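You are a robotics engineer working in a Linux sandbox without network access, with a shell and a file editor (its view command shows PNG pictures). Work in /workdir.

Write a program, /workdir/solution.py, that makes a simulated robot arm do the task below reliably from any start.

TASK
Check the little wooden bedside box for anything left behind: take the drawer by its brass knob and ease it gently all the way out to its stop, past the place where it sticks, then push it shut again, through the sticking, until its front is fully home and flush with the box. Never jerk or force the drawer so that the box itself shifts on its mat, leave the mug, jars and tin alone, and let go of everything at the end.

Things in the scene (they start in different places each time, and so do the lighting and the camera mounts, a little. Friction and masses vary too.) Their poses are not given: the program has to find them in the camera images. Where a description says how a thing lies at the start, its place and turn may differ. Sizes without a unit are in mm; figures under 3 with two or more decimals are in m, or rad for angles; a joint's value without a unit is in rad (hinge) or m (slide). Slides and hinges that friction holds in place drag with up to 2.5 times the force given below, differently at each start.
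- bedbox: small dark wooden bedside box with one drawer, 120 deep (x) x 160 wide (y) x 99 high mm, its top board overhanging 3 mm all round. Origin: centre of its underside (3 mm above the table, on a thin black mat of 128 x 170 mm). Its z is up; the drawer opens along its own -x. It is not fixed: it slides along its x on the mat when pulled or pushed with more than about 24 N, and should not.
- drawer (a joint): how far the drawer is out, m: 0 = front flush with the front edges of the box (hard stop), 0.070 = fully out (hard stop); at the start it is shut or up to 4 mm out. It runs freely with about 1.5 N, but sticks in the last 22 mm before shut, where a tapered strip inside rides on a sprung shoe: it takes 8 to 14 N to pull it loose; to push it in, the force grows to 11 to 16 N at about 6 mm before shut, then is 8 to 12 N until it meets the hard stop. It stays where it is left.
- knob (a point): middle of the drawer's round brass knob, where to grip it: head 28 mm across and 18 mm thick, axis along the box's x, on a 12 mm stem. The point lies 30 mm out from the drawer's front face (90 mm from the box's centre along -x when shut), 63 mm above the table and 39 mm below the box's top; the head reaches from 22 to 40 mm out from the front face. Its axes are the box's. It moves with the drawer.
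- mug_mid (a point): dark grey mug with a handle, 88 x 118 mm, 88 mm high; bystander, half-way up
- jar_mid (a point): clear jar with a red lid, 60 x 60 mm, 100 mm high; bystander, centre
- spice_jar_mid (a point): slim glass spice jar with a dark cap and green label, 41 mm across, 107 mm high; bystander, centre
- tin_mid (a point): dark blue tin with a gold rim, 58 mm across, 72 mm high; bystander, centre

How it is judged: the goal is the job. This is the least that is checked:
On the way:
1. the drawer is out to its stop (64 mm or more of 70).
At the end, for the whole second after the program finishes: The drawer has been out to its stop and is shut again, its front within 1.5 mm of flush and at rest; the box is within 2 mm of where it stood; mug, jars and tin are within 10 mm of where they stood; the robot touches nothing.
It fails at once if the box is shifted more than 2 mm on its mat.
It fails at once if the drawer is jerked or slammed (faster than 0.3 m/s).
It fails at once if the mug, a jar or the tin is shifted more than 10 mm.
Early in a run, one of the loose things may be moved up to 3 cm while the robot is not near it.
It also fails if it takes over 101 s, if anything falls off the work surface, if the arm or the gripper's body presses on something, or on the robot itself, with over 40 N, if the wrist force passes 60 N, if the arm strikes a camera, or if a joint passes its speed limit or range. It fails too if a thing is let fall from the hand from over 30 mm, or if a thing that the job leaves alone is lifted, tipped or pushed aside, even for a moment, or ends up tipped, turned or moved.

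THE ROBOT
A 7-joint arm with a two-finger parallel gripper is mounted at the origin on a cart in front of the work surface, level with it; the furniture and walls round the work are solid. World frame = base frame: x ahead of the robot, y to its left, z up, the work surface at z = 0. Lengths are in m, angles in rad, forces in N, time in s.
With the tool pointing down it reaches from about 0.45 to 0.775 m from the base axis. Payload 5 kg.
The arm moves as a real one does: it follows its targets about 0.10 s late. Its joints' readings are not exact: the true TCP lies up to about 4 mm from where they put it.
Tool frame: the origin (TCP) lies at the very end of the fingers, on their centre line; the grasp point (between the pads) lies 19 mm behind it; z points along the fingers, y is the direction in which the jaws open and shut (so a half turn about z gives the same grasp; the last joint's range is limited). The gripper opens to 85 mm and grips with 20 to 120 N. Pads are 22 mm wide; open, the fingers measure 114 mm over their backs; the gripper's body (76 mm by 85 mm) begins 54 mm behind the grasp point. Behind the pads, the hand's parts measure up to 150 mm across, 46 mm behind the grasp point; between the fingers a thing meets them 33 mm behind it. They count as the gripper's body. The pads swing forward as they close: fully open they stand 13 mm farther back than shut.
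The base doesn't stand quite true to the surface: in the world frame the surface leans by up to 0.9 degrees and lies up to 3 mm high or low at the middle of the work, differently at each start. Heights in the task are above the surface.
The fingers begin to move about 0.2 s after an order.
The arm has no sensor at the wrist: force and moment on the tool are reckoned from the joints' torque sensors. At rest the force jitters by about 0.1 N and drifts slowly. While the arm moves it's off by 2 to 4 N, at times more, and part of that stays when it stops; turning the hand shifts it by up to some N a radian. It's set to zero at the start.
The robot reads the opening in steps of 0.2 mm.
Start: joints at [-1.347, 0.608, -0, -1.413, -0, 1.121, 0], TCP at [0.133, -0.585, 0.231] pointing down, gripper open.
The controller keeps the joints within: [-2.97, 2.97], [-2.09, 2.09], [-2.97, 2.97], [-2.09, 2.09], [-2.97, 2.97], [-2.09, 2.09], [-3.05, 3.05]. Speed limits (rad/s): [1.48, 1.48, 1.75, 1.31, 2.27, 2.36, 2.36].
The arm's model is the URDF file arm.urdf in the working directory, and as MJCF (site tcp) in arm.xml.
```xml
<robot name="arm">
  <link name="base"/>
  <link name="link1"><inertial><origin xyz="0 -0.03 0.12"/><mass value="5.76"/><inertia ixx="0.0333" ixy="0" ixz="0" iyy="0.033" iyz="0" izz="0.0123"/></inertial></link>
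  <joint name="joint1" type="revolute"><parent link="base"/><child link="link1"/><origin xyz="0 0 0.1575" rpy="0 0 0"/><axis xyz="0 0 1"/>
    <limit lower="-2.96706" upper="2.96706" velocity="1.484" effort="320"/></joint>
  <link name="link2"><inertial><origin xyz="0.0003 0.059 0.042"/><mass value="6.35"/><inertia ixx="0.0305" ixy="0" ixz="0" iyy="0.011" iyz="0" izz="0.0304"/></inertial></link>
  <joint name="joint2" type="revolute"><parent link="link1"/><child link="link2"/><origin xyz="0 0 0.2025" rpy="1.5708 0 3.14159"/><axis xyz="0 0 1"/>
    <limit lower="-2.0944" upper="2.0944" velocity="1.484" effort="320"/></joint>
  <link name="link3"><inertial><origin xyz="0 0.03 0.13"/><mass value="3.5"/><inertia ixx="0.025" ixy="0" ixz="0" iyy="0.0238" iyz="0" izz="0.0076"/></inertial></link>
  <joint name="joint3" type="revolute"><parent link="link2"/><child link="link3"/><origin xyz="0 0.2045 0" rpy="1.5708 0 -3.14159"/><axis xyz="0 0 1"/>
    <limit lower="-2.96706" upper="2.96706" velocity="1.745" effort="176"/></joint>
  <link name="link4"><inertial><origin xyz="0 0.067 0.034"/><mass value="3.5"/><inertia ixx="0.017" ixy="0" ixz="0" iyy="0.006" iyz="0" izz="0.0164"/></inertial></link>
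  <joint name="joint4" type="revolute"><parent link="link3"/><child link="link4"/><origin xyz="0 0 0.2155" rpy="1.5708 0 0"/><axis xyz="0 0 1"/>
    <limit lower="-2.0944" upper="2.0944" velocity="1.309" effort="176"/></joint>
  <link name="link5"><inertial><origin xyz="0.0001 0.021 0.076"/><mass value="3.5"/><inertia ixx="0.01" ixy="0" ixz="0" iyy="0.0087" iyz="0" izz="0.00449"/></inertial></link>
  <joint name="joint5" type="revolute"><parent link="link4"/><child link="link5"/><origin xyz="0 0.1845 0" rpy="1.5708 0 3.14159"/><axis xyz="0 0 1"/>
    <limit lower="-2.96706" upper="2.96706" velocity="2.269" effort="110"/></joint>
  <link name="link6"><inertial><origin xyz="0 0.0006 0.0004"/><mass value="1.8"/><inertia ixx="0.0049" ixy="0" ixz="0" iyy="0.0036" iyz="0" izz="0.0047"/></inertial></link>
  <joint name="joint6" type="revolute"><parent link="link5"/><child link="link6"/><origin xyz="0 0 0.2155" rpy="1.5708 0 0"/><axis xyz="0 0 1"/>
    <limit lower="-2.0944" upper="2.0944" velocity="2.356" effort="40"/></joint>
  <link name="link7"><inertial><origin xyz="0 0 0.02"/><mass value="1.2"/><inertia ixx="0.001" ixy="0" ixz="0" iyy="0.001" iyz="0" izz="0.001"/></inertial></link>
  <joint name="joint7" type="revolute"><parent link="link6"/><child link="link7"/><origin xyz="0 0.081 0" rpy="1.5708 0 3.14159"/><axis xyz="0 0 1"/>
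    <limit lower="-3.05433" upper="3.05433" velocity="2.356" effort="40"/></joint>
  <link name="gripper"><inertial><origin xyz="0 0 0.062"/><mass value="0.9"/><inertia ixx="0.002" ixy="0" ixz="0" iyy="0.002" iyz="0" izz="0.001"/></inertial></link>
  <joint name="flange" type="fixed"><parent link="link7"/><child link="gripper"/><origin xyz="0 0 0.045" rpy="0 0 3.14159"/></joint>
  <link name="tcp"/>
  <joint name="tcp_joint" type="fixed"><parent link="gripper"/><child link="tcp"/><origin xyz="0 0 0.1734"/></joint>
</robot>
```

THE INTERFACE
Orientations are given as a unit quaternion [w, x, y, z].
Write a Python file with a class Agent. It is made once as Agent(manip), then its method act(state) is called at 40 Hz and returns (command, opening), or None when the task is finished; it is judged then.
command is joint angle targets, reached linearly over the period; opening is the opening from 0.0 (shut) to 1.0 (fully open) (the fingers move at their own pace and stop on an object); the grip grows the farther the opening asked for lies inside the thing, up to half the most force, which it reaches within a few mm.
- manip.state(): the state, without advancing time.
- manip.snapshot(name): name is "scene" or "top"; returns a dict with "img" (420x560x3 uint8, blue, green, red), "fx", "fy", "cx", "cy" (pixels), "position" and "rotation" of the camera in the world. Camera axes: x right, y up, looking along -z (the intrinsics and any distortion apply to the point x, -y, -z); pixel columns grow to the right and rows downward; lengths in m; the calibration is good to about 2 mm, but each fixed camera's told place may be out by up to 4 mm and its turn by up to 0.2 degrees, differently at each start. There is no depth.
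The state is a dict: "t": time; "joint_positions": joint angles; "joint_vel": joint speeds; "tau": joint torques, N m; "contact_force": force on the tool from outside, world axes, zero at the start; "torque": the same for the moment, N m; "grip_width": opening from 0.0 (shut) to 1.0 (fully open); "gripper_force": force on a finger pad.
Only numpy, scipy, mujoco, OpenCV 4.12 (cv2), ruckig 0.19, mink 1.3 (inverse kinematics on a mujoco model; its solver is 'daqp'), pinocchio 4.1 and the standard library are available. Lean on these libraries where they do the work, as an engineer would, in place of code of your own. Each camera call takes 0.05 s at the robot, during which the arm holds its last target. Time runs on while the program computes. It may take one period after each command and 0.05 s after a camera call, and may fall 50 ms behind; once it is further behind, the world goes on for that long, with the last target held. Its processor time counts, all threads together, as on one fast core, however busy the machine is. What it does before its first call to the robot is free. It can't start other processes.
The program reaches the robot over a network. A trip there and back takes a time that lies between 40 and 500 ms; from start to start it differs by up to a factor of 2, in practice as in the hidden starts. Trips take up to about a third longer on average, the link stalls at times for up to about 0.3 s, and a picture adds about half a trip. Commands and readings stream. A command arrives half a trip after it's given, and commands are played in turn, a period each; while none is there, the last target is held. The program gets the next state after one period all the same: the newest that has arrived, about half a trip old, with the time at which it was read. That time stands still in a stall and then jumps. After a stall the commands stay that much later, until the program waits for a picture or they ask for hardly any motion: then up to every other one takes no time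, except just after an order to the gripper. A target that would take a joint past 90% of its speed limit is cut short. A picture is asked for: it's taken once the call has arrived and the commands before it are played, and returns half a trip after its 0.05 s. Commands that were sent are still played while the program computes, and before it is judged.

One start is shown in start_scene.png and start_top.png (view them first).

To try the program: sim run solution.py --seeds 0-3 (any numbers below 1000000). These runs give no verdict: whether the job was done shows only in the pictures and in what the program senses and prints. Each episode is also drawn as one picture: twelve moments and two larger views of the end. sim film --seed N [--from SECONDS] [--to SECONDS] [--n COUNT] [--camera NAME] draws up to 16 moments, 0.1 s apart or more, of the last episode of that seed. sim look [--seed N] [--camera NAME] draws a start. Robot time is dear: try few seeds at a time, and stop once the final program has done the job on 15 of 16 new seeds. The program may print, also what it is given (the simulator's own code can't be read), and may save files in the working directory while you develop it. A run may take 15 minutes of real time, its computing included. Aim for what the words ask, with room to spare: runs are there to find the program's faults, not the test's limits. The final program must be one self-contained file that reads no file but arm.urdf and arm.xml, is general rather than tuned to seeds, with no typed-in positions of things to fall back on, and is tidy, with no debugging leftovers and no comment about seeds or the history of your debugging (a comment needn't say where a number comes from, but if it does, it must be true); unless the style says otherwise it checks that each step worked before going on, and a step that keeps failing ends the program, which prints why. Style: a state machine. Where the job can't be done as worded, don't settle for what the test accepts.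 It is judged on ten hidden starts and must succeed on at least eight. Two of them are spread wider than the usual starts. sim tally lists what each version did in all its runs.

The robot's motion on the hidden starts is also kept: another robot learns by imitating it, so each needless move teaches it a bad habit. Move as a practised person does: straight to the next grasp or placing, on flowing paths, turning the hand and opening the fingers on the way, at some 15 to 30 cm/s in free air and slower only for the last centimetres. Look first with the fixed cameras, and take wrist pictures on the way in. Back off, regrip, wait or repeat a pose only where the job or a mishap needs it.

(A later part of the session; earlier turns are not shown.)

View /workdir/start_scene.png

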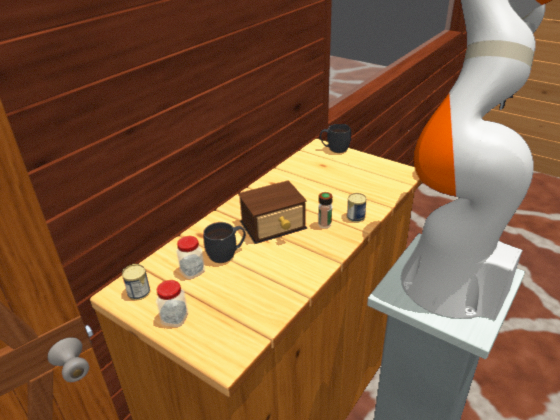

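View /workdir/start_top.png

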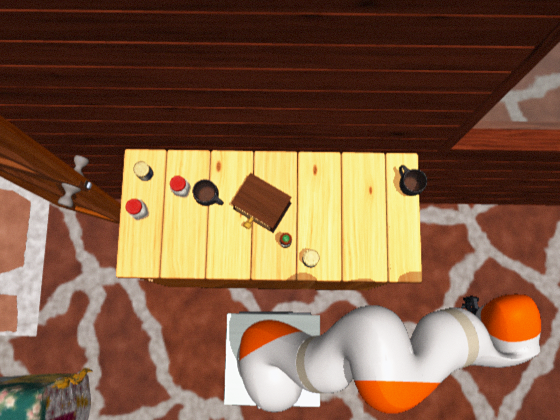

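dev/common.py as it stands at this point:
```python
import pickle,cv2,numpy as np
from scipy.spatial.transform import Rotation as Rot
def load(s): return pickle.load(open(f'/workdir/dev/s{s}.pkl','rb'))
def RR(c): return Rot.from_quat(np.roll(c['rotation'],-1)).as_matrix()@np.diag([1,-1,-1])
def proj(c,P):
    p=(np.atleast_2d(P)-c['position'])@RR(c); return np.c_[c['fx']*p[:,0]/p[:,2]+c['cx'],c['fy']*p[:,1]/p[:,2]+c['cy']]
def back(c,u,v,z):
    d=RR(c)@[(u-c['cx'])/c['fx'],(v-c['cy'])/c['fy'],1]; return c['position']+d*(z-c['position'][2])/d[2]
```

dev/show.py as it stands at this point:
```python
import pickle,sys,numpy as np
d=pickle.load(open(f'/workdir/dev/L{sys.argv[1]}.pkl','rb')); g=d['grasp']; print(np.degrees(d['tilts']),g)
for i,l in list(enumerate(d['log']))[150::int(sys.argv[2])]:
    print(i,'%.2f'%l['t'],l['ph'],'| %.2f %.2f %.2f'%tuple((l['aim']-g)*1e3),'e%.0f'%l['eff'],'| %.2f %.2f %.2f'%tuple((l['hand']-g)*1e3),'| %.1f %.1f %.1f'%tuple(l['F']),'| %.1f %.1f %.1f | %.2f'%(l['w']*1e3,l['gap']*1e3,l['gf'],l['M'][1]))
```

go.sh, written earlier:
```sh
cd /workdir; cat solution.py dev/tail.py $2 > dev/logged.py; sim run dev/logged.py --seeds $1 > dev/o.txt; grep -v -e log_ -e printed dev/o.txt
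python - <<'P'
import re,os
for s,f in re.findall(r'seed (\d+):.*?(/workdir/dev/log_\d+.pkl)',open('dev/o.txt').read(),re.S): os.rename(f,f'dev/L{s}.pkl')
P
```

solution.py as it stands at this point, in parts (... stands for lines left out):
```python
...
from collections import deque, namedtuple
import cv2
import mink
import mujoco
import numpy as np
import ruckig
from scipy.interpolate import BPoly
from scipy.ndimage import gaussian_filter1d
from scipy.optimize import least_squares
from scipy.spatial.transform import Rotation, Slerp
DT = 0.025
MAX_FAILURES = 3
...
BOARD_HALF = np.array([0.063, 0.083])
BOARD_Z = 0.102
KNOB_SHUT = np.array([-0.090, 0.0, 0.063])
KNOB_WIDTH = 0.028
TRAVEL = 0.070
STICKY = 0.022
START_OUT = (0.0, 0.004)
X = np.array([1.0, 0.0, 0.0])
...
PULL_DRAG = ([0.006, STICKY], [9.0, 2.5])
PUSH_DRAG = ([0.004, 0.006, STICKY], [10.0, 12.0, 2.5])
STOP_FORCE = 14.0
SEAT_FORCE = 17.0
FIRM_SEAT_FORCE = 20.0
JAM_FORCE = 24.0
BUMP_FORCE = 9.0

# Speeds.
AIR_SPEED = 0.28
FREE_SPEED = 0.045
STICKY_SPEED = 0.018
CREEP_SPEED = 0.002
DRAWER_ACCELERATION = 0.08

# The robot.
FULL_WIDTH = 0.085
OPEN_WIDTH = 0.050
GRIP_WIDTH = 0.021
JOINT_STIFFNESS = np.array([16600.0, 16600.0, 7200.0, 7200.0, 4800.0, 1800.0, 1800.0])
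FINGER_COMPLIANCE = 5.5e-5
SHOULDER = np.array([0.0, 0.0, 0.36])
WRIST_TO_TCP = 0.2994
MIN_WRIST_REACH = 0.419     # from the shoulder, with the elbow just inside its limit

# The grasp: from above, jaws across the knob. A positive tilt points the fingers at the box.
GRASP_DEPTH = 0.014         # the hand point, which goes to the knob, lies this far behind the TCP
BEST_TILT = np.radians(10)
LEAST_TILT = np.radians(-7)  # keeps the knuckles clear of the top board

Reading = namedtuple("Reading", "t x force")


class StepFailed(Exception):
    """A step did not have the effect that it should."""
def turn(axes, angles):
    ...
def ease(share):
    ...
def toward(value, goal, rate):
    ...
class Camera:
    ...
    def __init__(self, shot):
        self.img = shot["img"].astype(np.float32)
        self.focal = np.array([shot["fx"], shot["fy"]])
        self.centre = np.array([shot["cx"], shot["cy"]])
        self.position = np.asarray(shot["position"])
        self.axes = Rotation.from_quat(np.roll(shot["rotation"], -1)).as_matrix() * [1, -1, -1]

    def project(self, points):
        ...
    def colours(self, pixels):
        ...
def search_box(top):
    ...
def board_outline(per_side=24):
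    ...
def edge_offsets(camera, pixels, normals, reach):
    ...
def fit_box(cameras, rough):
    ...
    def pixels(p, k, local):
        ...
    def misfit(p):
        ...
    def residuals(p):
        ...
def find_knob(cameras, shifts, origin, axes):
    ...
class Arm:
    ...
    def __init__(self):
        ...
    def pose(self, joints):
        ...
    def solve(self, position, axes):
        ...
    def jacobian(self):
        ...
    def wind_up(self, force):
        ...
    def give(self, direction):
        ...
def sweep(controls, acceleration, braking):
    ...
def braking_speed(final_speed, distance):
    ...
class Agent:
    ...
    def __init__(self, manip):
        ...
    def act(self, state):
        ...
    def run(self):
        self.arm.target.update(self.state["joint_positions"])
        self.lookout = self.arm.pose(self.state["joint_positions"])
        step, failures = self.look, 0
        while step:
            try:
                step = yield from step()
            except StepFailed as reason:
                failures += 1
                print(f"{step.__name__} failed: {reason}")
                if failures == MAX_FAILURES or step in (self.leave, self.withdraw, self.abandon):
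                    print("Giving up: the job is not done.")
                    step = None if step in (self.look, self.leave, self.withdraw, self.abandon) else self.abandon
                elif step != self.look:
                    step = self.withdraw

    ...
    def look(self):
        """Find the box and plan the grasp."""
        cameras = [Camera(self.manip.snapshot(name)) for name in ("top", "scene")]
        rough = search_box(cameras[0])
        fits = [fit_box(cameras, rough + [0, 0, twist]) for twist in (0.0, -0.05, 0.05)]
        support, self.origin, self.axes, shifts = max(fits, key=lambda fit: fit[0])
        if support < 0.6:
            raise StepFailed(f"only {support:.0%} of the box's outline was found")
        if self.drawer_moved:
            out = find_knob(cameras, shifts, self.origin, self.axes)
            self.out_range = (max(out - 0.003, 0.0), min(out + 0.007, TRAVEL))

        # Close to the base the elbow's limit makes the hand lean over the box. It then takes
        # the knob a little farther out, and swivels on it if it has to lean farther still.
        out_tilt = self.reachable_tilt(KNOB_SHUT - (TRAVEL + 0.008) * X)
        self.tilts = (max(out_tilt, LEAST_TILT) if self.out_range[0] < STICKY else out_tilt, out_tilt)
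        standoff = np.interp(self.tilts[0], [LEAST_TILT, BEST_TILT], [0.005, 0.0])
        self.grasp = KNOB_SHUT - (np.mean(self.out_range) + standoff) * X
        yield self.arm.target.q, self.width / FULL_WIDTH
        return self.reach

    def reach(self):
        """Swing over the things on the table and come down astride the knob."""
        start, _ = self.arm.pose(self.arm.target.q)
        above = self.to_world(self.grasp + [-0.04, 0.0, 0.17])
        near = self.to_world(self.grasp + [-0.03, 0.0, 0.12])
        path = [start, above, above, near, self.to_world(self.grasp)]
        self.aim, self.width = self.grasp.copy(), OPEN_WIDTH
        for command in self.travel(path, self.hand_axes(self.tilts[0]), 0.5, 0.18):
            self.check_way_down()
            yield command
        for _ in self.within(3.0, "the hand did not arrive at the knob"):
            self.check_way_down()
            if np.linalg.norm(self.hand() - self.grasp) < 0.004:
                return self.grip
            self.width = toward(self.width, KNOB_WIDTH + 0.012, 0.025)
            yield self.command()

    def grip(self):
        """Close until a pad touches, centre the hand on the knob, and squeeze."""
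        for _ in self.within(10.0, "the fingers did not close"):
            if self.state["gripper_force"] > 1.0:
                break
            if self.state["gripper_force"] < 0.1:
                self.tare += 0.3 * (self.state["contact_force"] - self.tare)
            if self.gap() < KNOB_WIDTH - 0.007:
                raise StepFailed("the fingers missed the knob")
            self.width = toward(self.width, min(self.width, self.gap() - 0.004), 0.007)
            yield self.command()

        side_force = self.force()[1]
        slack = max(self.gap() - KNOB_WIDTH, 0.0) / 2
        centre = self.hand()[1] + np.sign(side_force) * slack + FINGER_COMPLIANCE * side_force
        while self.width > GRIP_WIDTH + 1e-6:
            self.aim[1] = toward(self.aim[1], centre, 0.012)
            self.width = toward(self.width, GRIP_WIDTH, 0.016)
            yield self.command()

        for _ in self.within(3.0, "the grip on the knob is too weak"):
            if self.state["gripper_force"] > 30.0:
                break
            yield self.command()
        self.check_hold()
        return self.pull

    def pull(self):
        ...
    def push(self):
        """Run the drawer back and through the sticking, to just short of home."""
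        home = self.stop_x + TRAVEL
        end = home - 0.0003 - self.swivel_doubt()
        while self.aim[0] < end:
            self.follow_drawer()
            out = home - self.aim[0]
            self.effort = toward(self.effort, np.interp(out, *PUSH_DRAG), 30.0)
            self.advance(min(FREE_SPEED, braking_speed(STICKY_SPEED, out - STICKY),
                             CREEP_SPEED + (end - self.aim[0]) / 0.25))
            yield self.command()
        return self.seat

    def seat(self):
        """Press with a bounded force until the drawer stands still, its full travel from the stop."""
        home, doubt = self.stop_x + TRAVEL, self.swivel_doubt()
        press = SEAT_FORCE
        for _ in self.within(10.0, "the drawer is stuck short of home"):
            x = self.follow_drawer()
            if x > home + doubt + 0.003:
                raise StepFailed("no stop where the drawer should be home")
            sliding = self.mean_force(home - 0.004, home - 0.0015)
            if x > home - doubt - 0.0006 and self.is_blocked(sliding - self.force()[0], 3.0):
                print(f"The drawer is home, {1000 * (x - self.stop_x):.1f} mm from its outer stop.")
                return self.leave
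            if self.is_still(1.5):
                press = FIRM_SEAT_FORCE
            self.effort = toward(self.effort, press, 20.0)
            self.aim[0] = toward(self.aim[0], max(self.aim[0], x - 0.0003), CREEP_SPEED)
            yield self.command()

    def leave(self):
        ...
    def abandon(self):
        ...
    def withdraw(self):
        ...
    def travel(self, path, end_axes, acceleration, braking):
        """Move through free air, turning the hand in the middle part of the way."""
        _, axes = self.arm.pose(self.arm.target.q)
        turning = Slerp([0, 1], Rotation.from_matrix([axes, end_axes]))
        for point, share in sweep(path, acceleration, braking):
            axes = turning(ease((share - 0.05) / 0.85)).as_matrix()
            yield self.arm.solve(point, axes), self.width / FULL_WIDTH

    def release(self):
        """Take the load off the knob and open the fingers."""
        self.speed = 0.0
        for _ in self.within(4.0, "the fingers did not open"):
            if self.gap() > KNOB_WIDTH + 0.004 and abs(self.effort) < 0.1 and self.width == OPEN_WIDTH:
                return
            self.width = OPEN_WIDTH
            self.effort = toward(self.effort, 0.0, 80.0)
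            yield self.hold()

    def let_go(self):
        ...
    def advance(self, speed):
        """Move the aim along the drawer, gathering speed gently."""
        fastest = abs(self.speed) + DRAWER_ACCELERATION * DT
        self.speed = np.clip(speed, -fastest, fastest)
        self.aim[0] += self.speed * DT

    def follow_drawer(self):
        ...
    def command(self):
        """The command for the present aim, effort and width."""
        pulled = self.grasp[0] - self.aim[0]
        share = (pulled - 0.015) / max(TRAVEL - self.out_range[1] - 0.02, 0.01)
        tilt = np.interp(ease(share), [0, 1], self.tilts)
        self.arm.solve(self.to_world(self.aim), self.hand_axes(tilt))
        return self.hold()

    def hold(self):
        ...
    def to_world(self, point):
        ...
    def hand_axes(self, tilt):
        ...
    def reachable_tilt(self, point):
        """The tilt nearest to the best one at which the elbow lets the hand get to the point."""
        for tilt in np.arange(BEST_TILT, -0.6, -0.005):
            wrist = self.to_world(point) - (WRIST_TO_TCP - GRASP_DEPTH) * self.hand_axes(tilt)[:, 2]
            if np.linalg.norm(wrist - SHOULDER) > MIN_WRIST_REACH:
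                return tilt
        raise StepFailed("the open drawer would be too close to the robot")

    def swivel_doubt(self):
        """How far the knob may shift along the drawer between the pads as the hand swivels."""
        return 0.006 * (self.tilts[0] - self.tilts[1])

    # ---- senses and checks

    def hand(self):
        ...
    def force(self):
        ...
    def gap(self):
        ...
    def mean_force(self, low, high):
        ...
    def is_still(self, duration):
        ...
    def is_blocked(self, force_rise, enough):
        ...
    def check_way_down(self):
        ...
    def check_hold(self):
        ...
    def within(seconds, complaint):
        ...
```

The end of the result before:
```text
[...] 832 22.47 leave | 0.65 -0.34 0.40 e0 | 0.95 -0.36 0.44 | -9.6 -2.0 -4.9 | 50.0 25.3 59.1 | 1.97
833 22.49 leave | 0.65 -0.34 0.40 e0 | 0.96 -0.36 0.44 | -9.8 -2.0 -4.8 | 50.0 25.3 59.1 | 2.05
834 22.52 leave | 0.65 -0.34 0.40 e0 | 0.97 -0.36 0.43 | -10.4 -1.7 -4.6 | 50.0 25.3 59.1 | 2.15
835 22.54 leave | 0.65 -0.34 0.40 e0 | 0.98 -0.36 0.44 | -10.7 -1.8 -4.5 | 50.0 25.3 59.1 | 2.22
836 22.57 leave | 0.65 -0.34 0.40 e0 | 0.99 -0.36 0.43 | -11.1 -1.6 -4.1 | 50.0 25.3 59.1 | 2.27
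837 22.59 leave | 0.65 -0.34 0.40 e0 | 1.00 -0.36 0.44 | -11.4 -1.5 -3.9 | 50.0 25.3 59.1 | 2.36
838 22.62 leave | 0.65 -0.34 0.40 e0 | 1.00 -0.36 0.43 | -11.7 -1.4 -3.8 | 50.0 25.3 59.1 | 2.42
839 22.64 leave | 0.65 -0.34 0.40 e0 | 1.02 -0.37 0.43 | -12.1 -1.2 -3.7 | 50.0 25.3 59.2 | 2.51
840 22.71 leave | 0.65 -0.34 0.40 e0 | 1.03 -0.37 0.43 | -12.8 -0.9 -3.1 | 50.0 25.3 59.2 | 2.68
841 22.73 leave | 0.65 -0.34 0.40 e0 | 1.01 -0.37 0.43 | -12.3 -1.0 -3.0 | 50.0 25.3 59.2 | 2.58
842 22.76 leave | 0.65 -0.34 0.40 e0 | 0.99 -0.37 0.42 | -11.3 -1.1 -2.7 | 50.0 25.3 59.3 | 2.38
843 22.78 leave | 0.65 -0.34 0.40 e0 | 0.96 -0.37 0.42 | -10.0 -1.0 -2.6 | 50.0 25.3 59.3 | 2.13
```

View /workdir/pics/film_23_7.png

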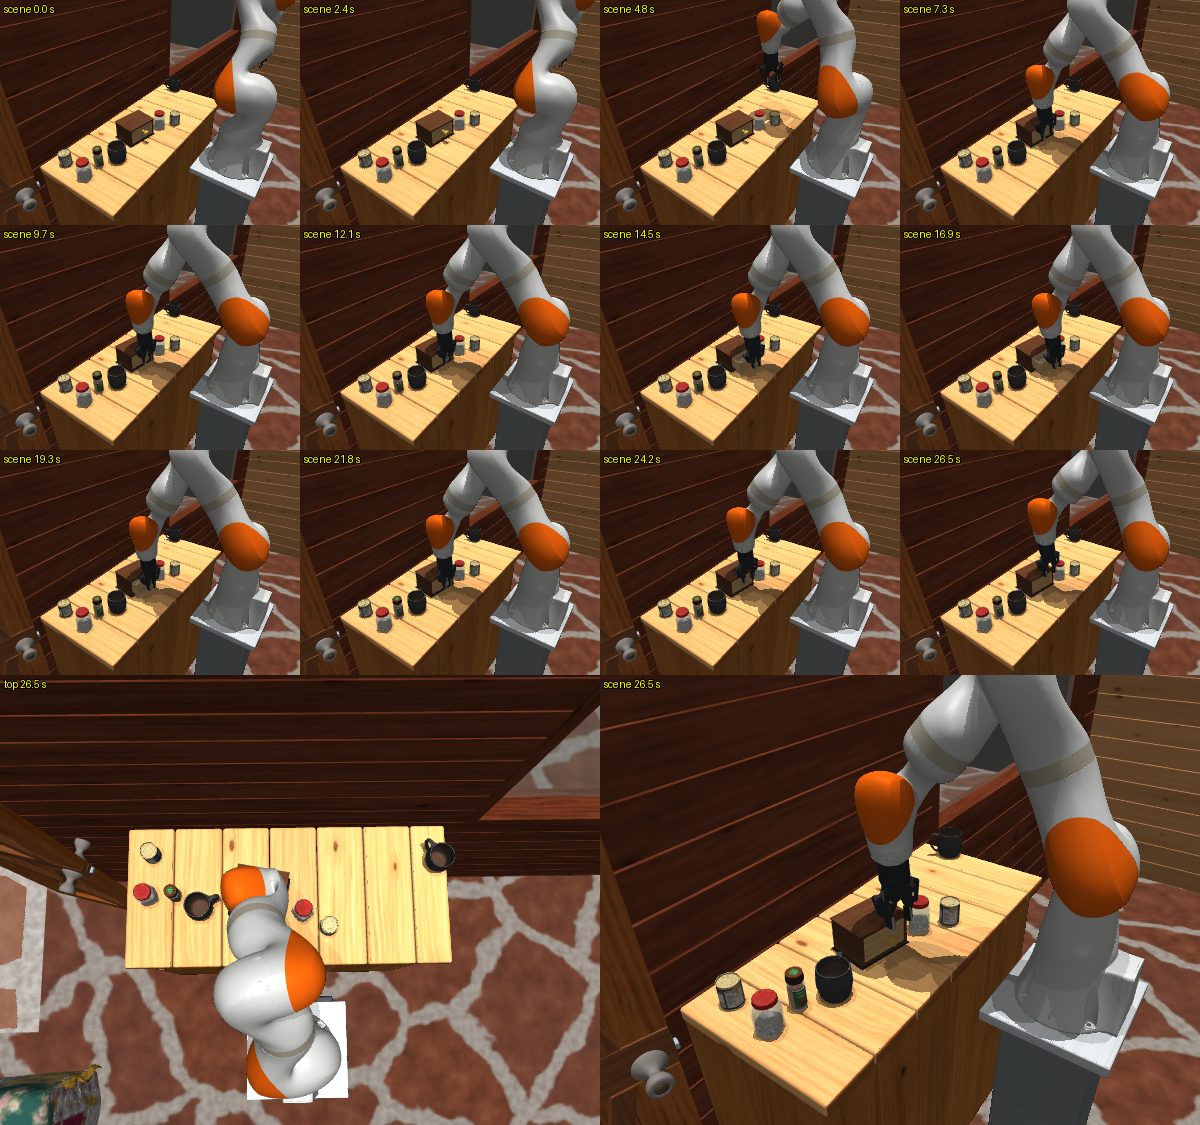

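```bash
cd /workdir; python - <<'E'
t=open('solution.py').read()
def rep(a,b):
    global t
    assert t.count(a)==1,a
    t=t.replace(a,b)
rep('''        end = home - 0.0003 - self.swivel_doubt()
''','''        end = home - self.swivel_doubt()
        self.readings.clear()
''')
rep("max(self.aim[0], x - 0.0003)","max(self.aim[0], x)")
rep('''        for _ in self.within(3.0, "the hand did not arrive at the knob"):
            self.check_way_down()
            if np.linalg.norm(self.hand() - self.grasp) < 0.004:
                return self.grip
            self.width = toward(self.width, KNOB_WIDTH + 0.012, 0.025)
            yield self.command()
''','''        for _ in self.within(3.0, "the hand did not arrive at the knob"):
            if np.linalg.norm(self.hand() - self.grasp) < 0.001:
                return self.grip
            self.check_way_down()
            self.close_gently()
            yield self.command()
''')
rep('''            self.width = toward(self.width, min(self.width, self.gap() - 0.004), 0.007)
''','''            self.close_gently()
''')
rep('''    def release(self):''','''    def close_gently(self):
        """Narrow the fingers: briskly at first, then only a little ahead of the opening read."""
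        if self.width > NEAR_WIDTH:
            self.width -= 0.04 * DT
        else:
            self.width = toward(self.width, min(self.width, self.gap() - 0.004, NEAR_WIDTH - 0.004), 0.006)

    def release(self):''')
rep("GRIP_WIDTH = 0.021","NEAR_WIDTH = 0.040\nGRIP_WIDTH = 0.021")
open('solution.py','w').write(t)
E
cat > dev/sum.py <<'E'
import pickle,sys,numpy as np
for s in sys.argv[1:]:
    d=pickle.load(open(f'/workdir/dev/L{s}.pkl','rb')); g=d['grasp']; L=d['log']
    P=lambda k,*ph:np.array([l[k] for l in L if l['ph'] in ph])
    h=P('hand','reach'); down=np.linalg.norm(P('F','reach')[h[:,2]<.142],axis=1).max()
    W=('grip','pull','push','seat','leave'); F=P('F',*W); H=(P('hand',*W)-g)*1e3; gf=P('gf',*W)
    Fe=P('F','seat','leave'); He=(P('hand','seat','leave')-g)*1e3; held=P('gf','seat','leave')>50; xe=He[held,0].max()
    out=H[:,0]<-62
    print(s,'tilt %.0f %.0f'%tuple(np.degrees(d['tilts'])),'down %.1f'%down,'yoff %.1f'%H[gf>50][0,1],'dy,dz %.1f %.1f'%tuple(H[out][-1,1:]-H[gf>50][0,1:]),'gap %.1f'%(P('gap','push').min()*1e3),'|Fy| %.0f |Fz| %.0f'%tuple(abs(F[:,1:]).max(0)),'pull %.0f stop %.0f push %.0f seat %.0f'%(F[~out,0].max(),F[out,0].max(),F[H[:,0]<xe-2,0].min(),Fe[He[:,0]>xe-.5,0].min()),'xout %.1f span %.2f'%(H[:,0].min(),xe-H[:,0].min()),'T',[round(len(P('t',p))/40,1) for p in ('reach',)+W])
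E
bash dev/go.sh 10-15; python dev/sum.py 10 11 12 13 14 15
```

```text
seed 10: ran (22.37 s, 0.38 s of it while the program computed)
  peaks (forces smoothed over 0.04 s; joint_speed as a share of its limit): {'wrist_N': 17.25, 'joint_speed': 0.38}
    The drawer is home, 70.5 mm from its outer stop.
    Done.
seed 11: ran (23.94 s, 0.37 s of it while the program computed)
  peaks (forces smoothed over 0.04 s; joint_speed as a share of its limit): {'wrist_N': 22.54, 'joint_speed': 0.38}
    The drawer is home, 70.5 mm from its outer stop.
    Done.
seed 12: ran (21.27 s, 0.33 s of it while the program computed)
  peaks (forces smoothed over 0.04 s; joint_speed as a share of its limit): {'wrist_N': 20.08, 'joint_speed': 0.39}
    The drawer is home, 70.4 mm from its outer stop.
    Done.
seed 13: ran (24.48 s, 0.33 s of it while the program computed)
  peaks (forces smoothed over 0.04 s; joint_speed as a share of its limit): {'wrist_N': 16.08, 'joint_speed': 0.38}
    The drawer is home, 70.5 mm from its outer stop.
    Done.
seed 14: ran (21.71 s, 0.36 s of it while the program computed)
  peaks (forces smoothed over 0.04 s; joint_speed as a share of its limit): {'wrist_N': 17.62, 'joint_speed': 0.4}
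    The drawer is home, 70.6 mm from its outer stop.
    Done.
seed 15: ran (24.19 s, 0.35 s of it while the program computed)
  peaks (forces smoothed over 0.04 s; joint_speed as a share of its limit): {'wrist_N': 20.89, 'joint_speed': 0.41}
    The drawer is home, 70.7 mm from its outer stop.
    Done.
seed 10 drawn, picture: /workdir/pics/film_29_10.png
seed 11 drawn, picture: /workdir/pics/film_29_11.png
seed 12 drawn, picture: /workdir/pics/film_29_12.png
seed 13 drawn, picture: /workdir/pics/film_29_13.png
seed 14 drawn, picture: /workdir/pics/film_29_14.png
seed 15 drawn, picture: /workdir/pics/film_29_15.png
6 run
10 tilt 10 10 down 2.2 yoff -3.6 dy,dz 0.0 0.4 gap 25.3 |Fy| 12 |Fz| 16 pull 10 stop 16 push -11 seat -16 xout -66.9 span 70.70 T [4.8, 2.8, 4.7, 3.0, 1.3, 1.9]
11 tilt 9 9 down 2.8 yoff -2.2 dy,dz -0.1 -0.5 gap 24.8 |Fy| 15 |Fz| 19 pull 11 stop 17 push -11 seat -19 xout -68.1 span 70.68 T [5.0, 3.5, 5.1, 3.0, 0.9, 2.0]
12 tilt -7 -9 down 2.3 yoff -2.1 dy,dz 0.1 -0.2 gap 25.1 |Fy| 15 |Fz| 22 pull 9 stop 12 push -14 seat -19 xout -66.4 span 70.70 T [5.0, 3.0, 3.8, 3.0, 1.1, 1.9]
13 tilt -1 -1 down 2.0 yoff 0.1 dy,dz 0.5 0.3 gap 25.3 |Fy| 5 |Fz| 14 pull 11 stop 14 push -14 seat -18 xout -67.1 span 70.68 T [5.3, 3.6, 4.8, 3.0, 1.4, 2.0]
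14 tilt -4 -4 down 1.7 yoff -6.2 dy,dz 0.4 -0.1 gap 25.3 |Fy| 15 |Fz| 13 pull 9 stop 15 push -10 seat -17 xout -66.8 span 70.80 T [4.9, 2.0, 4.2, 3.0, 1.0, 2.1]
15 tilt 10 10 down 2.4 yoff 1.6 dy,dz 0.2 0.0 gap 25.3 |Fy| 11 |Fz| 19 pull 10 stop 14 push -13 seat -17 xout -67.0 span 70.82 T [5.7, 3.6, 4.7, 3.0, 1.4, 1.9]
```

```bash
cd /workdir; cat > dev/diff.py <<'E'
import sys; sys.path.insert(0,'dev')
from common import *
T=[]
for s in sys.argv[1:]:
    a=load(s)['scene']['img'][110:340,100:420]; b=pickle.load(open(f'dev/L{s}.pkl','rb'))['after']['img'][110:340,100:420]
    T.append(cv2.resize(np.hstack([b,cv2.convertScaleAbs(cv2.absdiff(a,b),alpha=3)]),None,fx=1.5,fy=1.5,interpolation=cv2.INTER_CUBIC))
cv2.imwrite('dev/m.png',np.vstack([np.hstack(T[i:i+2]) for i in range(0,len(T),2)]))
E
python dev/diff.py 6 7 10 11 12 13 14 15
```

View /workdir/dev/m.png

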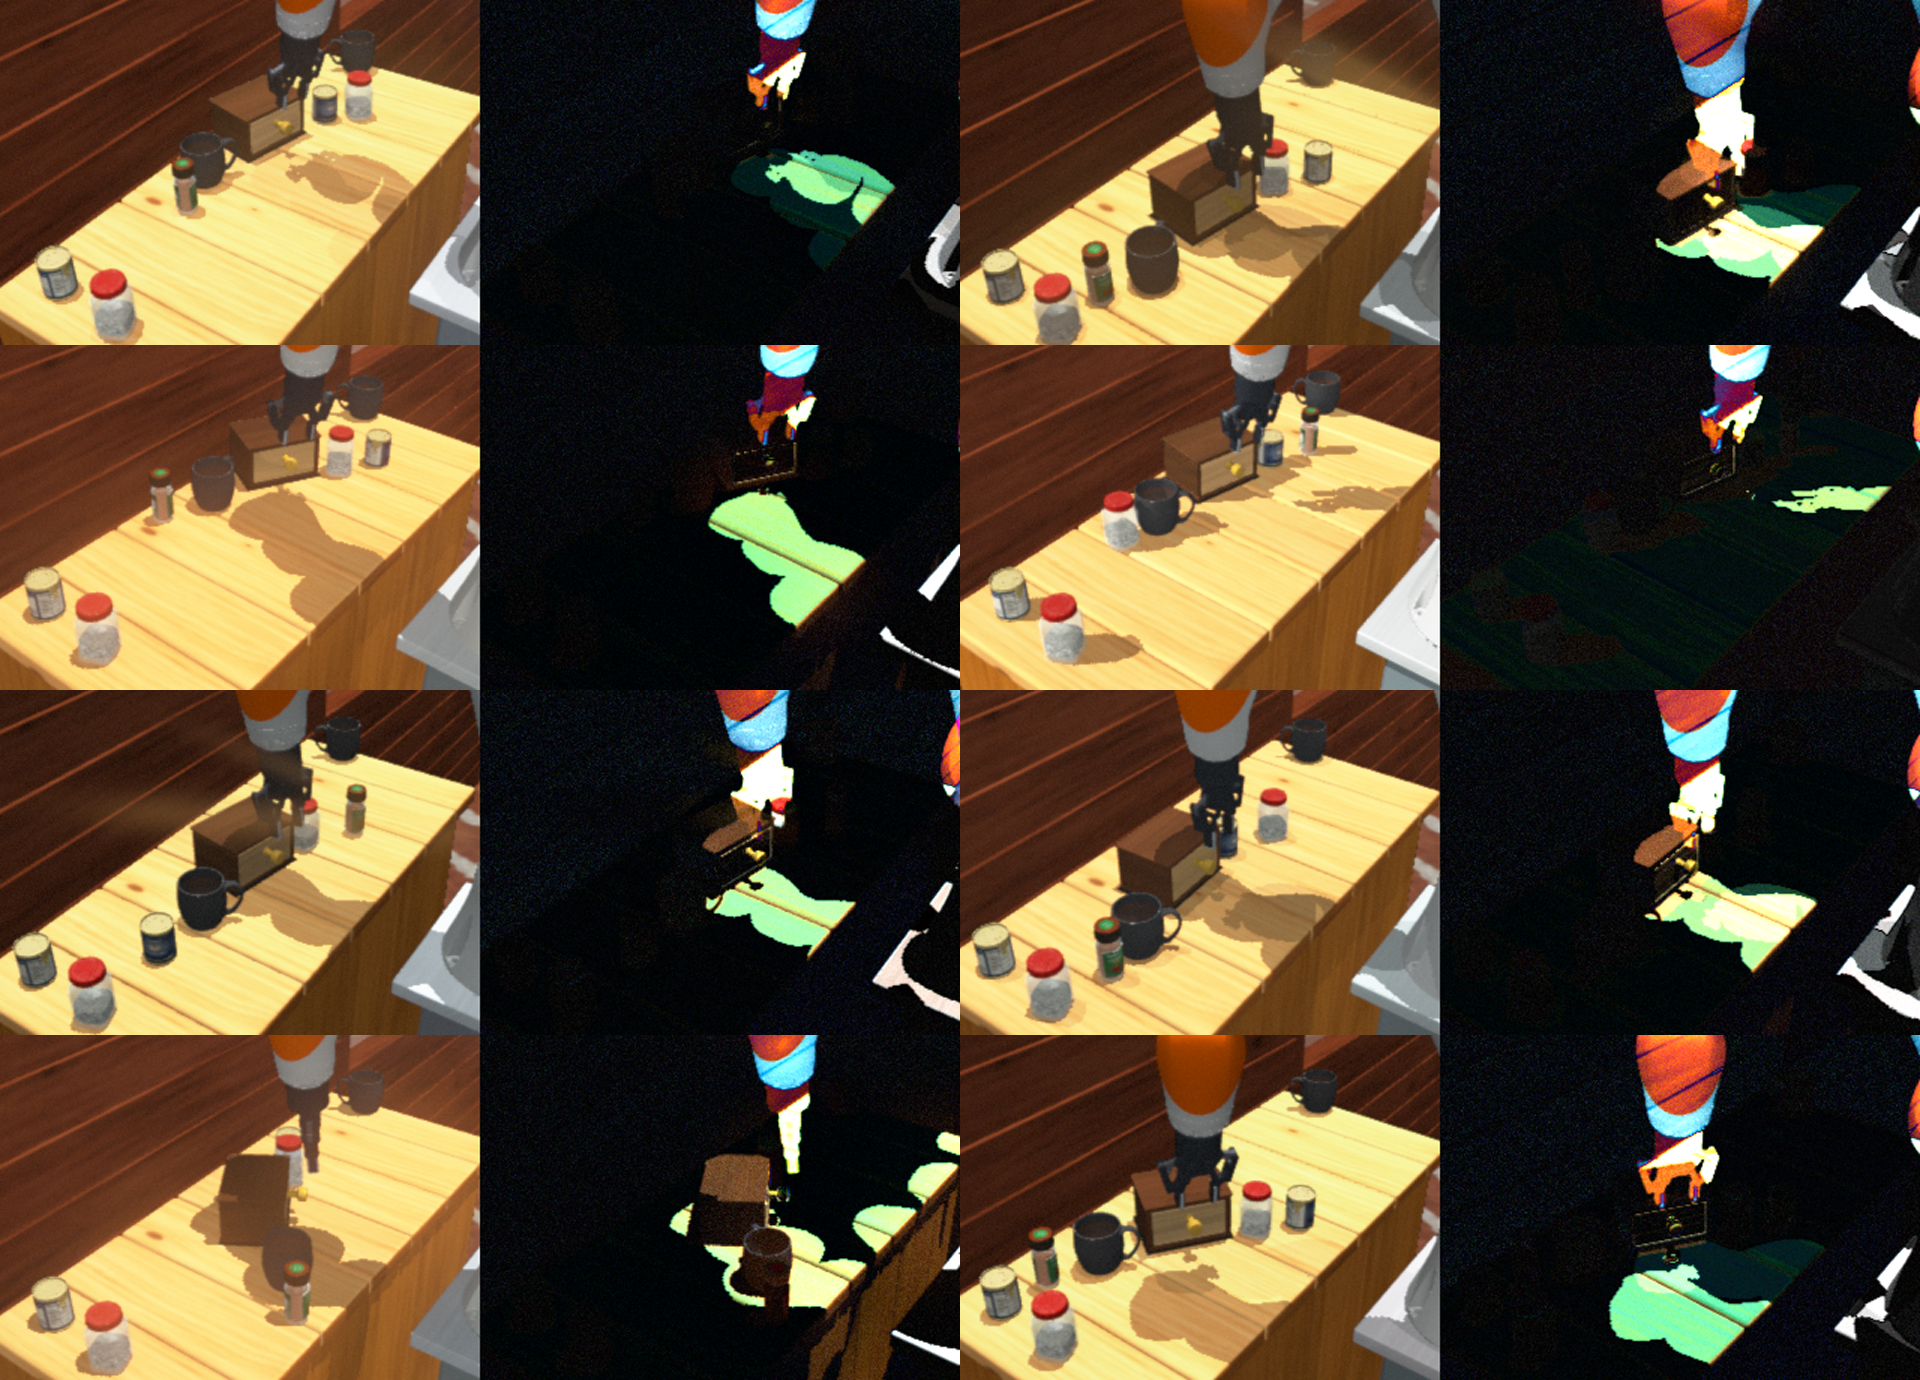

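```bash
cd /workdir; inj(){ cat > dev/inj.py <<E
_fb=fit_box; _n=[0]
def fit_box(c,r):
    s,o,A,sh=_fb(c,r); _n[0]+=1
    return s,(o+A@np.array([$2])*1e-3 if _n[0]<=$3 else o),A,sh
$4
E
echo "== inject $2 $4"; bash dev/go.sh $1 dev/inj.py | grep -v '^1 run'; python dev/sum.py $1; }
inj 16 7,0,-3 99
inj 7 -7,0,3 99 "MIN_WRIST_REACH=0.45"
inj 14 0,3,0 99
inj 2 -30,0,0 3
inj 6 7,0,-3 99 "MIN_WRIST_REACH=0.53"
```

```text
== inject 7,0,-3 
seed 16: ran (23.0 s, 0.34 s of it while the program computed)
  peaks (forces smoothed over 0.04 s; joint_speed as a share of its limit): {'wrist_N': 17.08, 'joint_speed': 0.39}
    The drawer is home, 70.5 mm from its outer stop.
    Done.
seed 16 drawn, picture: /workdir/pics/film_30_16.png
16 tilt -7 -8 down 1.8 yoff -1.6 dy,dz -0.1 -0.3 gap 25.5 |Fy| 15 |Fz| 18 pull 10 stop 16 push -10 seat -17 xout -69.0 span 70.76 T [4.5, 3.3, 5.2, 3.0, 1.0, 1.9]
== inject -7,0,3 MIN_WRIST_REACH=0.45
seed 7: ran (27.7 s, 0.31 s of it while the program computed)
  peaks (forces smoothed over 0.04 s; joint_speed as a share of its limit): {'wrist_N': 56.49, 'joint_speed': 0.39}
    The drawer is home, 70.7 mm from its outer stop.
    Done.
seed 7 drawn, picture: /workdir/pics/film_31_7.png
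7 tilt -7 -20 down 2.5 yoff -0.4 dy,dz 0.2 1.6 gap 23.5 |Fy| 6 |Fz| 55 pull 10 stop 14 push -11 seat -15 xout -69.9 span 70.97 T [5.5, 3.6, 7.0, 2.9, 2.6, 2.1]
== inject 0,3,0 
seed 14: ran (20.92 s, 0.36 s of it while the program computed)
  peaks (forces smoothed over 0.04 s; joint_speed as a share of its limit): {'wrist_N': 45.86, 'joint_speed': 0.4}
    The drawer is home, 70.6 mm from its outer stop.
    Done.
seed 14 drawn, picture: /workdir/pics/film_32_14.png
14 tilt -5 -5 down 1.6 yoff -9.2 dy,dz 0.4 0.1 gap 25.3 |Fy| 39 |Fz| 27 pull 9 stop 12 push -10 seat -17 xout -66.4 span 70.68 T [5.0, 1.8, 3.6, 3.0, 1.0, 2.0]
== inject -30,0,0 
seed 2: ran (41.63 s, 0.7 s of it while the program computed)
  peaks (forces smoothed over 0.04 s; joint_speed as a share of its limit): {'wrist_N': 17.8, 'joint_speed': 0.38}
    grip failed: the fingers missed the knob
    The drawer is home, 70.5 mm from its outer stop.
    Done.
seed 2 drawn, picture: /workdir/pics/film_33_2.png
2 tilt -1 -1 down 2.3 yoff -5.4 dy,dz 0.2 0.3 gap 25.3 |Fy| 14 |Fz| 13 pull 11 stop 14 push -11 seat -18 xout -68.2 span 70.69 T [10.5, 7.0, 5.7, 3.0, 1.1, 2.2]
== inject 7,0,-3 MIN_WRIST_REACH=0.53
seed 6: ran (23.52 s, 0.34 s of it while the program computed)
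  peaks (forces smoothed over 0.04 s; joint_speed as a share of its limit): {'wrist_N': 15.57, 'joint_speed': 0.34}
    The drawer is home, 70.5 mm from its outer stop.
    Done.
seed 6 drawn, picture: /workdir/pics/film_34_6.png
6 tilt -7 -9 down 2.1 yoff -2.5 dy,dz 0.3 0.2 gap 25.3 |Fy| 12 |Fz| 13 pull 9 stop 14 push -12 seat -17 xout -69.7 span 70.76 T [4.7, 2.8, 6.3, 3.0, 1.2, 1.9]
```

```bash
cd /workdir; python - <<'E'
import sys; sys.path[:0]=['dev','.']
from common import *; import solution as S
np.set_printoptions(precision=2,suppress=True,linewidth=200)
yo={4:-3.4,6:-2.6,7:-.4,10:-3.6,11:-2.2,12:-2.1,13:.1,14:-6.2,15:1.6,16:-1.6,2:-5.4}
base={}
for d in (0,-.5,.5):
    R=[];Y=[];D=[]
    for s in range(20):
        c=[S.Camera(load(s)[n]) for n in('top','scene')]
        for k in c:k.centre=k.centre+d
        r=S.search_box(c[0]); sup,o,A,sh=max([S.fit_box(c,r+[0,0,t]) for t in(0,-.05,.05)],key=lambda f:f[0])
        base.setdefault(s,o); R.append(np.r_[sh.ravel(),o[2]*1e3,sup]); D.append((o-base[s])*1e3)
        if s in yo: Y.append(yo[s]-((o-base[s])@A)[1]*1e3)
    R=np.array(R); print(d,R.mean(0),R.std(0),R[:,-1].min(),'y',np.mean(Y).round(2),np.std(Y).round(2),np.mean(D,0))
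E
cat > dev/inj.py <<'E'
def _grip(s):
    s.width=0.040
    for deg in (20,-7,-13,-19):
        t0=s.tilts[0]; x0=s.aim[0]; x1=KNOB_SHUT[0]+(0.008 if deg>0 else -0.004 if deg<-15 else 0.0)
        for u in np.linspace(0,1,25): s.aim[0]=x0+(x1-x0)*ease(u); yield s.command()
        for u in np.linspace(0,1,40): t=t0+(np.radians(deg)-t0)*ease(u); s.tilts=(t,t); yield s.command()
        for _ in range(45): yield s.command()
        s.tare=s.state['contact_force'].copy()
        while s.force()[0]>-5 and s.aim[0]<KNOB_SHUT[0]+.025:
            s.aim[0]=toward(s.aim[0],s.hand()[0]+.0014,.003); yield s.command()
        print(deg,'touch at %.1f mm past the knob'%((s.hand()[0]-KNOB_SHUT[0])*1e3),s.force().round(1))
    for _ in range(20): s.aim[0]-=.0003; yield s.command()
    return s.leave
Agent.grip=_grip
E
cp dev/L6.pkl dev/L6_.pkl; bash dev/go.sh 6 dev/inj.py
```

```text
0 [-0.14  0.37 -0.15  0.27 -0.98  0.94] [0.58 0.75 0.68 0.64 0.92 0.04] 0.828125 y -2.35 2.19 [0. 0. 0.]
-0.5 [ 0.11  0.37 -0.26  0.61 -1.36  0.94] [0.57 0.74 0.68 0.64 0.91 0.04] 0.8333333333333334 y -1.33 2.44 [-1.68 -0.82 -0.38]
0.5 [-0.38  0.37 -0.04 -0.07 -0.6   0.94] [0.59 0.75 0.68 0.64 0.92 0.04] 0.84375 y -3.33 2.02 [1.69 0.81 0.38]
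seed 6: ran (30.14 s, 0.34 s of it while the program computed)
  peaks (forces smoothed over 0.04 s; joint_speed as a share of its limit): {'wrist_N': 16.89, 'joint_speed': 0.49}
    20 touch at 13.7 mm past the knob [-5.  -0.5  3. ]
    -7 touch at 5.7 mm past the knob [-5.2  0.1  1. ]
    -13 touch at 1.7 mm past the knob [-5.2  0.1  1.1]
    -19 touch at -2.6 mm past the knob [-7.2  0.4  2.5]
    Done.
seed 6 drawn, picture: /workdir/pics/film_35_6.png
1 run
```

```bash
cd /workdir; python - <<'E'
t=open('solution.py').read()
def rep(a,b):
    global t
    assert t.count(a)==1,a
    t=t.replace(a,b)
rep('np.array([shot["cx"], shot["cy"]])','np.array([shot["cx"], shot["cy"]]) - 0.5  # array indices count from the first pixel\'s middle')
rep("np.radians(-7)  #","np.radians(-10)  #")
rep("np.interp(self.tilts[0], [LEAST_TILT, BEST_TILT], [0.005, 0.0])","np.interp(self.tilts[0], [LEAST_TILT, 0.0], [0.0035, 0.0])")
rep("NEAR_WIDTH = 0.040","NEAR_WIDTH = 0.042")
rep("DRAWER_ACCELERATION = 0.08","SWIVEL_SPEED = np.radians(2)  # on average\nDRAWER_ACCELERATION = 0.08")
rep('''gathering speed gently."""
        fastest = abs(self.speed) + DRAWER_ACCELERATION * DT
''','''gathering speed gently and leaving time for any swivel."""
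        fastest = abs(self.speed) + DRAWER_ACCELERATION * DT
        start, end = self.swivel_stretch()
        swivel = self.tilts[0] - self.tilts[1]
        if swivel > 0 and end < self.aim[0] < start:
            fastest = min(fastest, (start - end) * SWIVEL_SPEED / swivel)
''')
rep('''        pulled = self.grasp[0] - self.aim[0]
        share = (pulled - 0.015) / max(TRAVEL - self.out_range[1] - 0.02, 0.01)
        tilt = np.interp(ease(share), [0, 1], self.tilts)
''','''        start, end = self.swivel_stretch()
        tilt = np.interp(ease((self.aim[0] - start) / (end - start)), [0, 1], self.tilts)
''')
rep('''    def swivel_doubt(self):''','''    def swivel_stretch(self):
        """The values of x between which the hand goes from its first tilt to its second."""
        start = self.grasp[0] - 0.010
        return start, start - max(TRAVEL - self.out_range[1] - 0.013, 0.010)

    def swivel_doubt(self):''')
rep('''                if failures == MAX_FAILURES or step in (self.leave, self.withdraw, self.abandon):
                    print("Giving up: the job is not done.")
                    step = None if step in (self.look, self.leave, self.withdraw, self.abandon) else self.abandon
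                elif step != self.look:
                    step = self.withdraw
''','''                step = self.after_failure(step, failures)

    def after_failure(self, step, failures):
        """The state that follows a failed one."""
        at_knob = step in (self.reach, self.grip, self.pull, self.push, self.seat)
        if failures < MAX_FAILURES and (at_knob or step == self.look):
            return self.withdraw if at_knob else self.look
        print("Giving up: the job is not done.")
        return self.abandon if at_knob else None
''')
open('solution.py','w').write(t)
E
inj(){ cat > dev/inj.py <<E
_fb=fit_box; _n=[0]
def fit_box(c,r):
    s,o,A,sh=_fb(c,r); _n[0]+=1
    return s,(o+A@np.array([$2])*1e-3 if _n[0]<=$3 else o),A,sh
$4
E
echo "== inject $2"; bash dev/go.sh $1 dev/inj.py | grep -v '^1 run'; python dev/sum.py $1; }
inj 7 -7,0,3 99 "MIN_WRIST_REACH=0.45"
inj 14 0,3,0 99
inj 3 0,0,0 0 "
_c=Agent.check_hold
def _ch(s):
    if _n[0]==3 and s.hand()[0]<s.grasp[0]-.016: raise StepFailed('injected at %.1f'%((s.grasp[0]-s.aim[0])*1e3))
    _c(s)
Agent.check_hold=_ch"; python dev/show.py 3 1000 | head -1
```

```text
== inject -7,0,3
seed 7: ran (34.39 s, 0.31 s of it while the program computed)
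  peaks (forces smoothed over 0.04 s; joint_speed as a share of its limit): {'wrist_N': 24.85, 'joint_speed': 0.38}
    The drawer is home, 70.7 mm from its outer stop.
    Done.
seed 7 drawn, picture: /workdir/pics/film_36_7.png
7 tilt -10 -21 down 2.5 yoff 0.4 dy,dz 0.2 1.3 gap 24.0 |Fy| 5 |Fz| 26 pull 10 stop 13 push -10 seat -16 xout -69.9 span 71.01 T [5.5, 4.0, 10.4, 6.5, 1.9, 2.0]
== inject 0,3,0
seed 14: ran (21.27 s, 0.36 s of it while the program computed)
  peaks (forces smoothed over 0.04 s; joint_speed as a share of its limit): {'wrist_N': 40.35, 'joint_speed': 0.4}
    The drawer is home, 70.5 mm from its outer stop.
    Done.
seed 14 drawn, picture: /workdir/pics/film_37_14.png
14 tilt -5 -5 down 1.6 yoff -9.4 dy,dz 0.4 -0.1 gap 25.3 |Fy| 34 |Fz| 20 pull 9 stop 14 push -11 seat -17 xout -66.4 span 70.75 T [5.0, 2.0, 3.8, 3.0, 1.0, 2.1]
== inject 0,0,0
seed 3: ran (42.56 s, 0.68 s of it while the program computed)
  peaks (forces smoothed over 0.04 s; joint_speed as a share of its limit): {'wrist_N': 20.07, 'joint_speed': 0.36}
    pull failed: injected at 43.0
    The drawer is home, 70.6 mm from its outer stop.
    Done.
seed 3 drawn, picture: /workdir/pics/film_38_3.png
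[4.27042205 4.27042205] [-0.135  0.     0.063]
Traceback (most recent call last):
  File "/workdir/dev/sum.py", line 9, in <module>
    print(s,'tilt %.0f %.0f'%tuple(np.degrees(d['tilts'])),'down %.1f'%down,'yoff %.1f'%H[gf>50][0,1],'dy,dz %.1f %.1f'%tuple(H[out][-1,1:]-H[gf>50][0,1:]),'gap %.1f'%(P('gap','push').min()*1e3),'|Fy| %.0f |Fz| %.0f'%tuple(abs(F[:,1:]).max(0)),'pull %.0f stop %.0f push %.0f seat %.0f'%(F[~out,0].max(),F[out,0].max(),F[H[:,0]<xe-2,0].min(),Fe[He[:,0]>xe-.5,0].min()),'xout %.1f span %.2f'%(H[:,0].min(),xe-H[:,0].min()),'T',[round(len(P('t',p))/40,1) for p in ('reach',)+W])
                                                                                                                              ~~~~~~^^^^^^^
IndexError: index -1 is out of bounds for axis 0 with size 0
```

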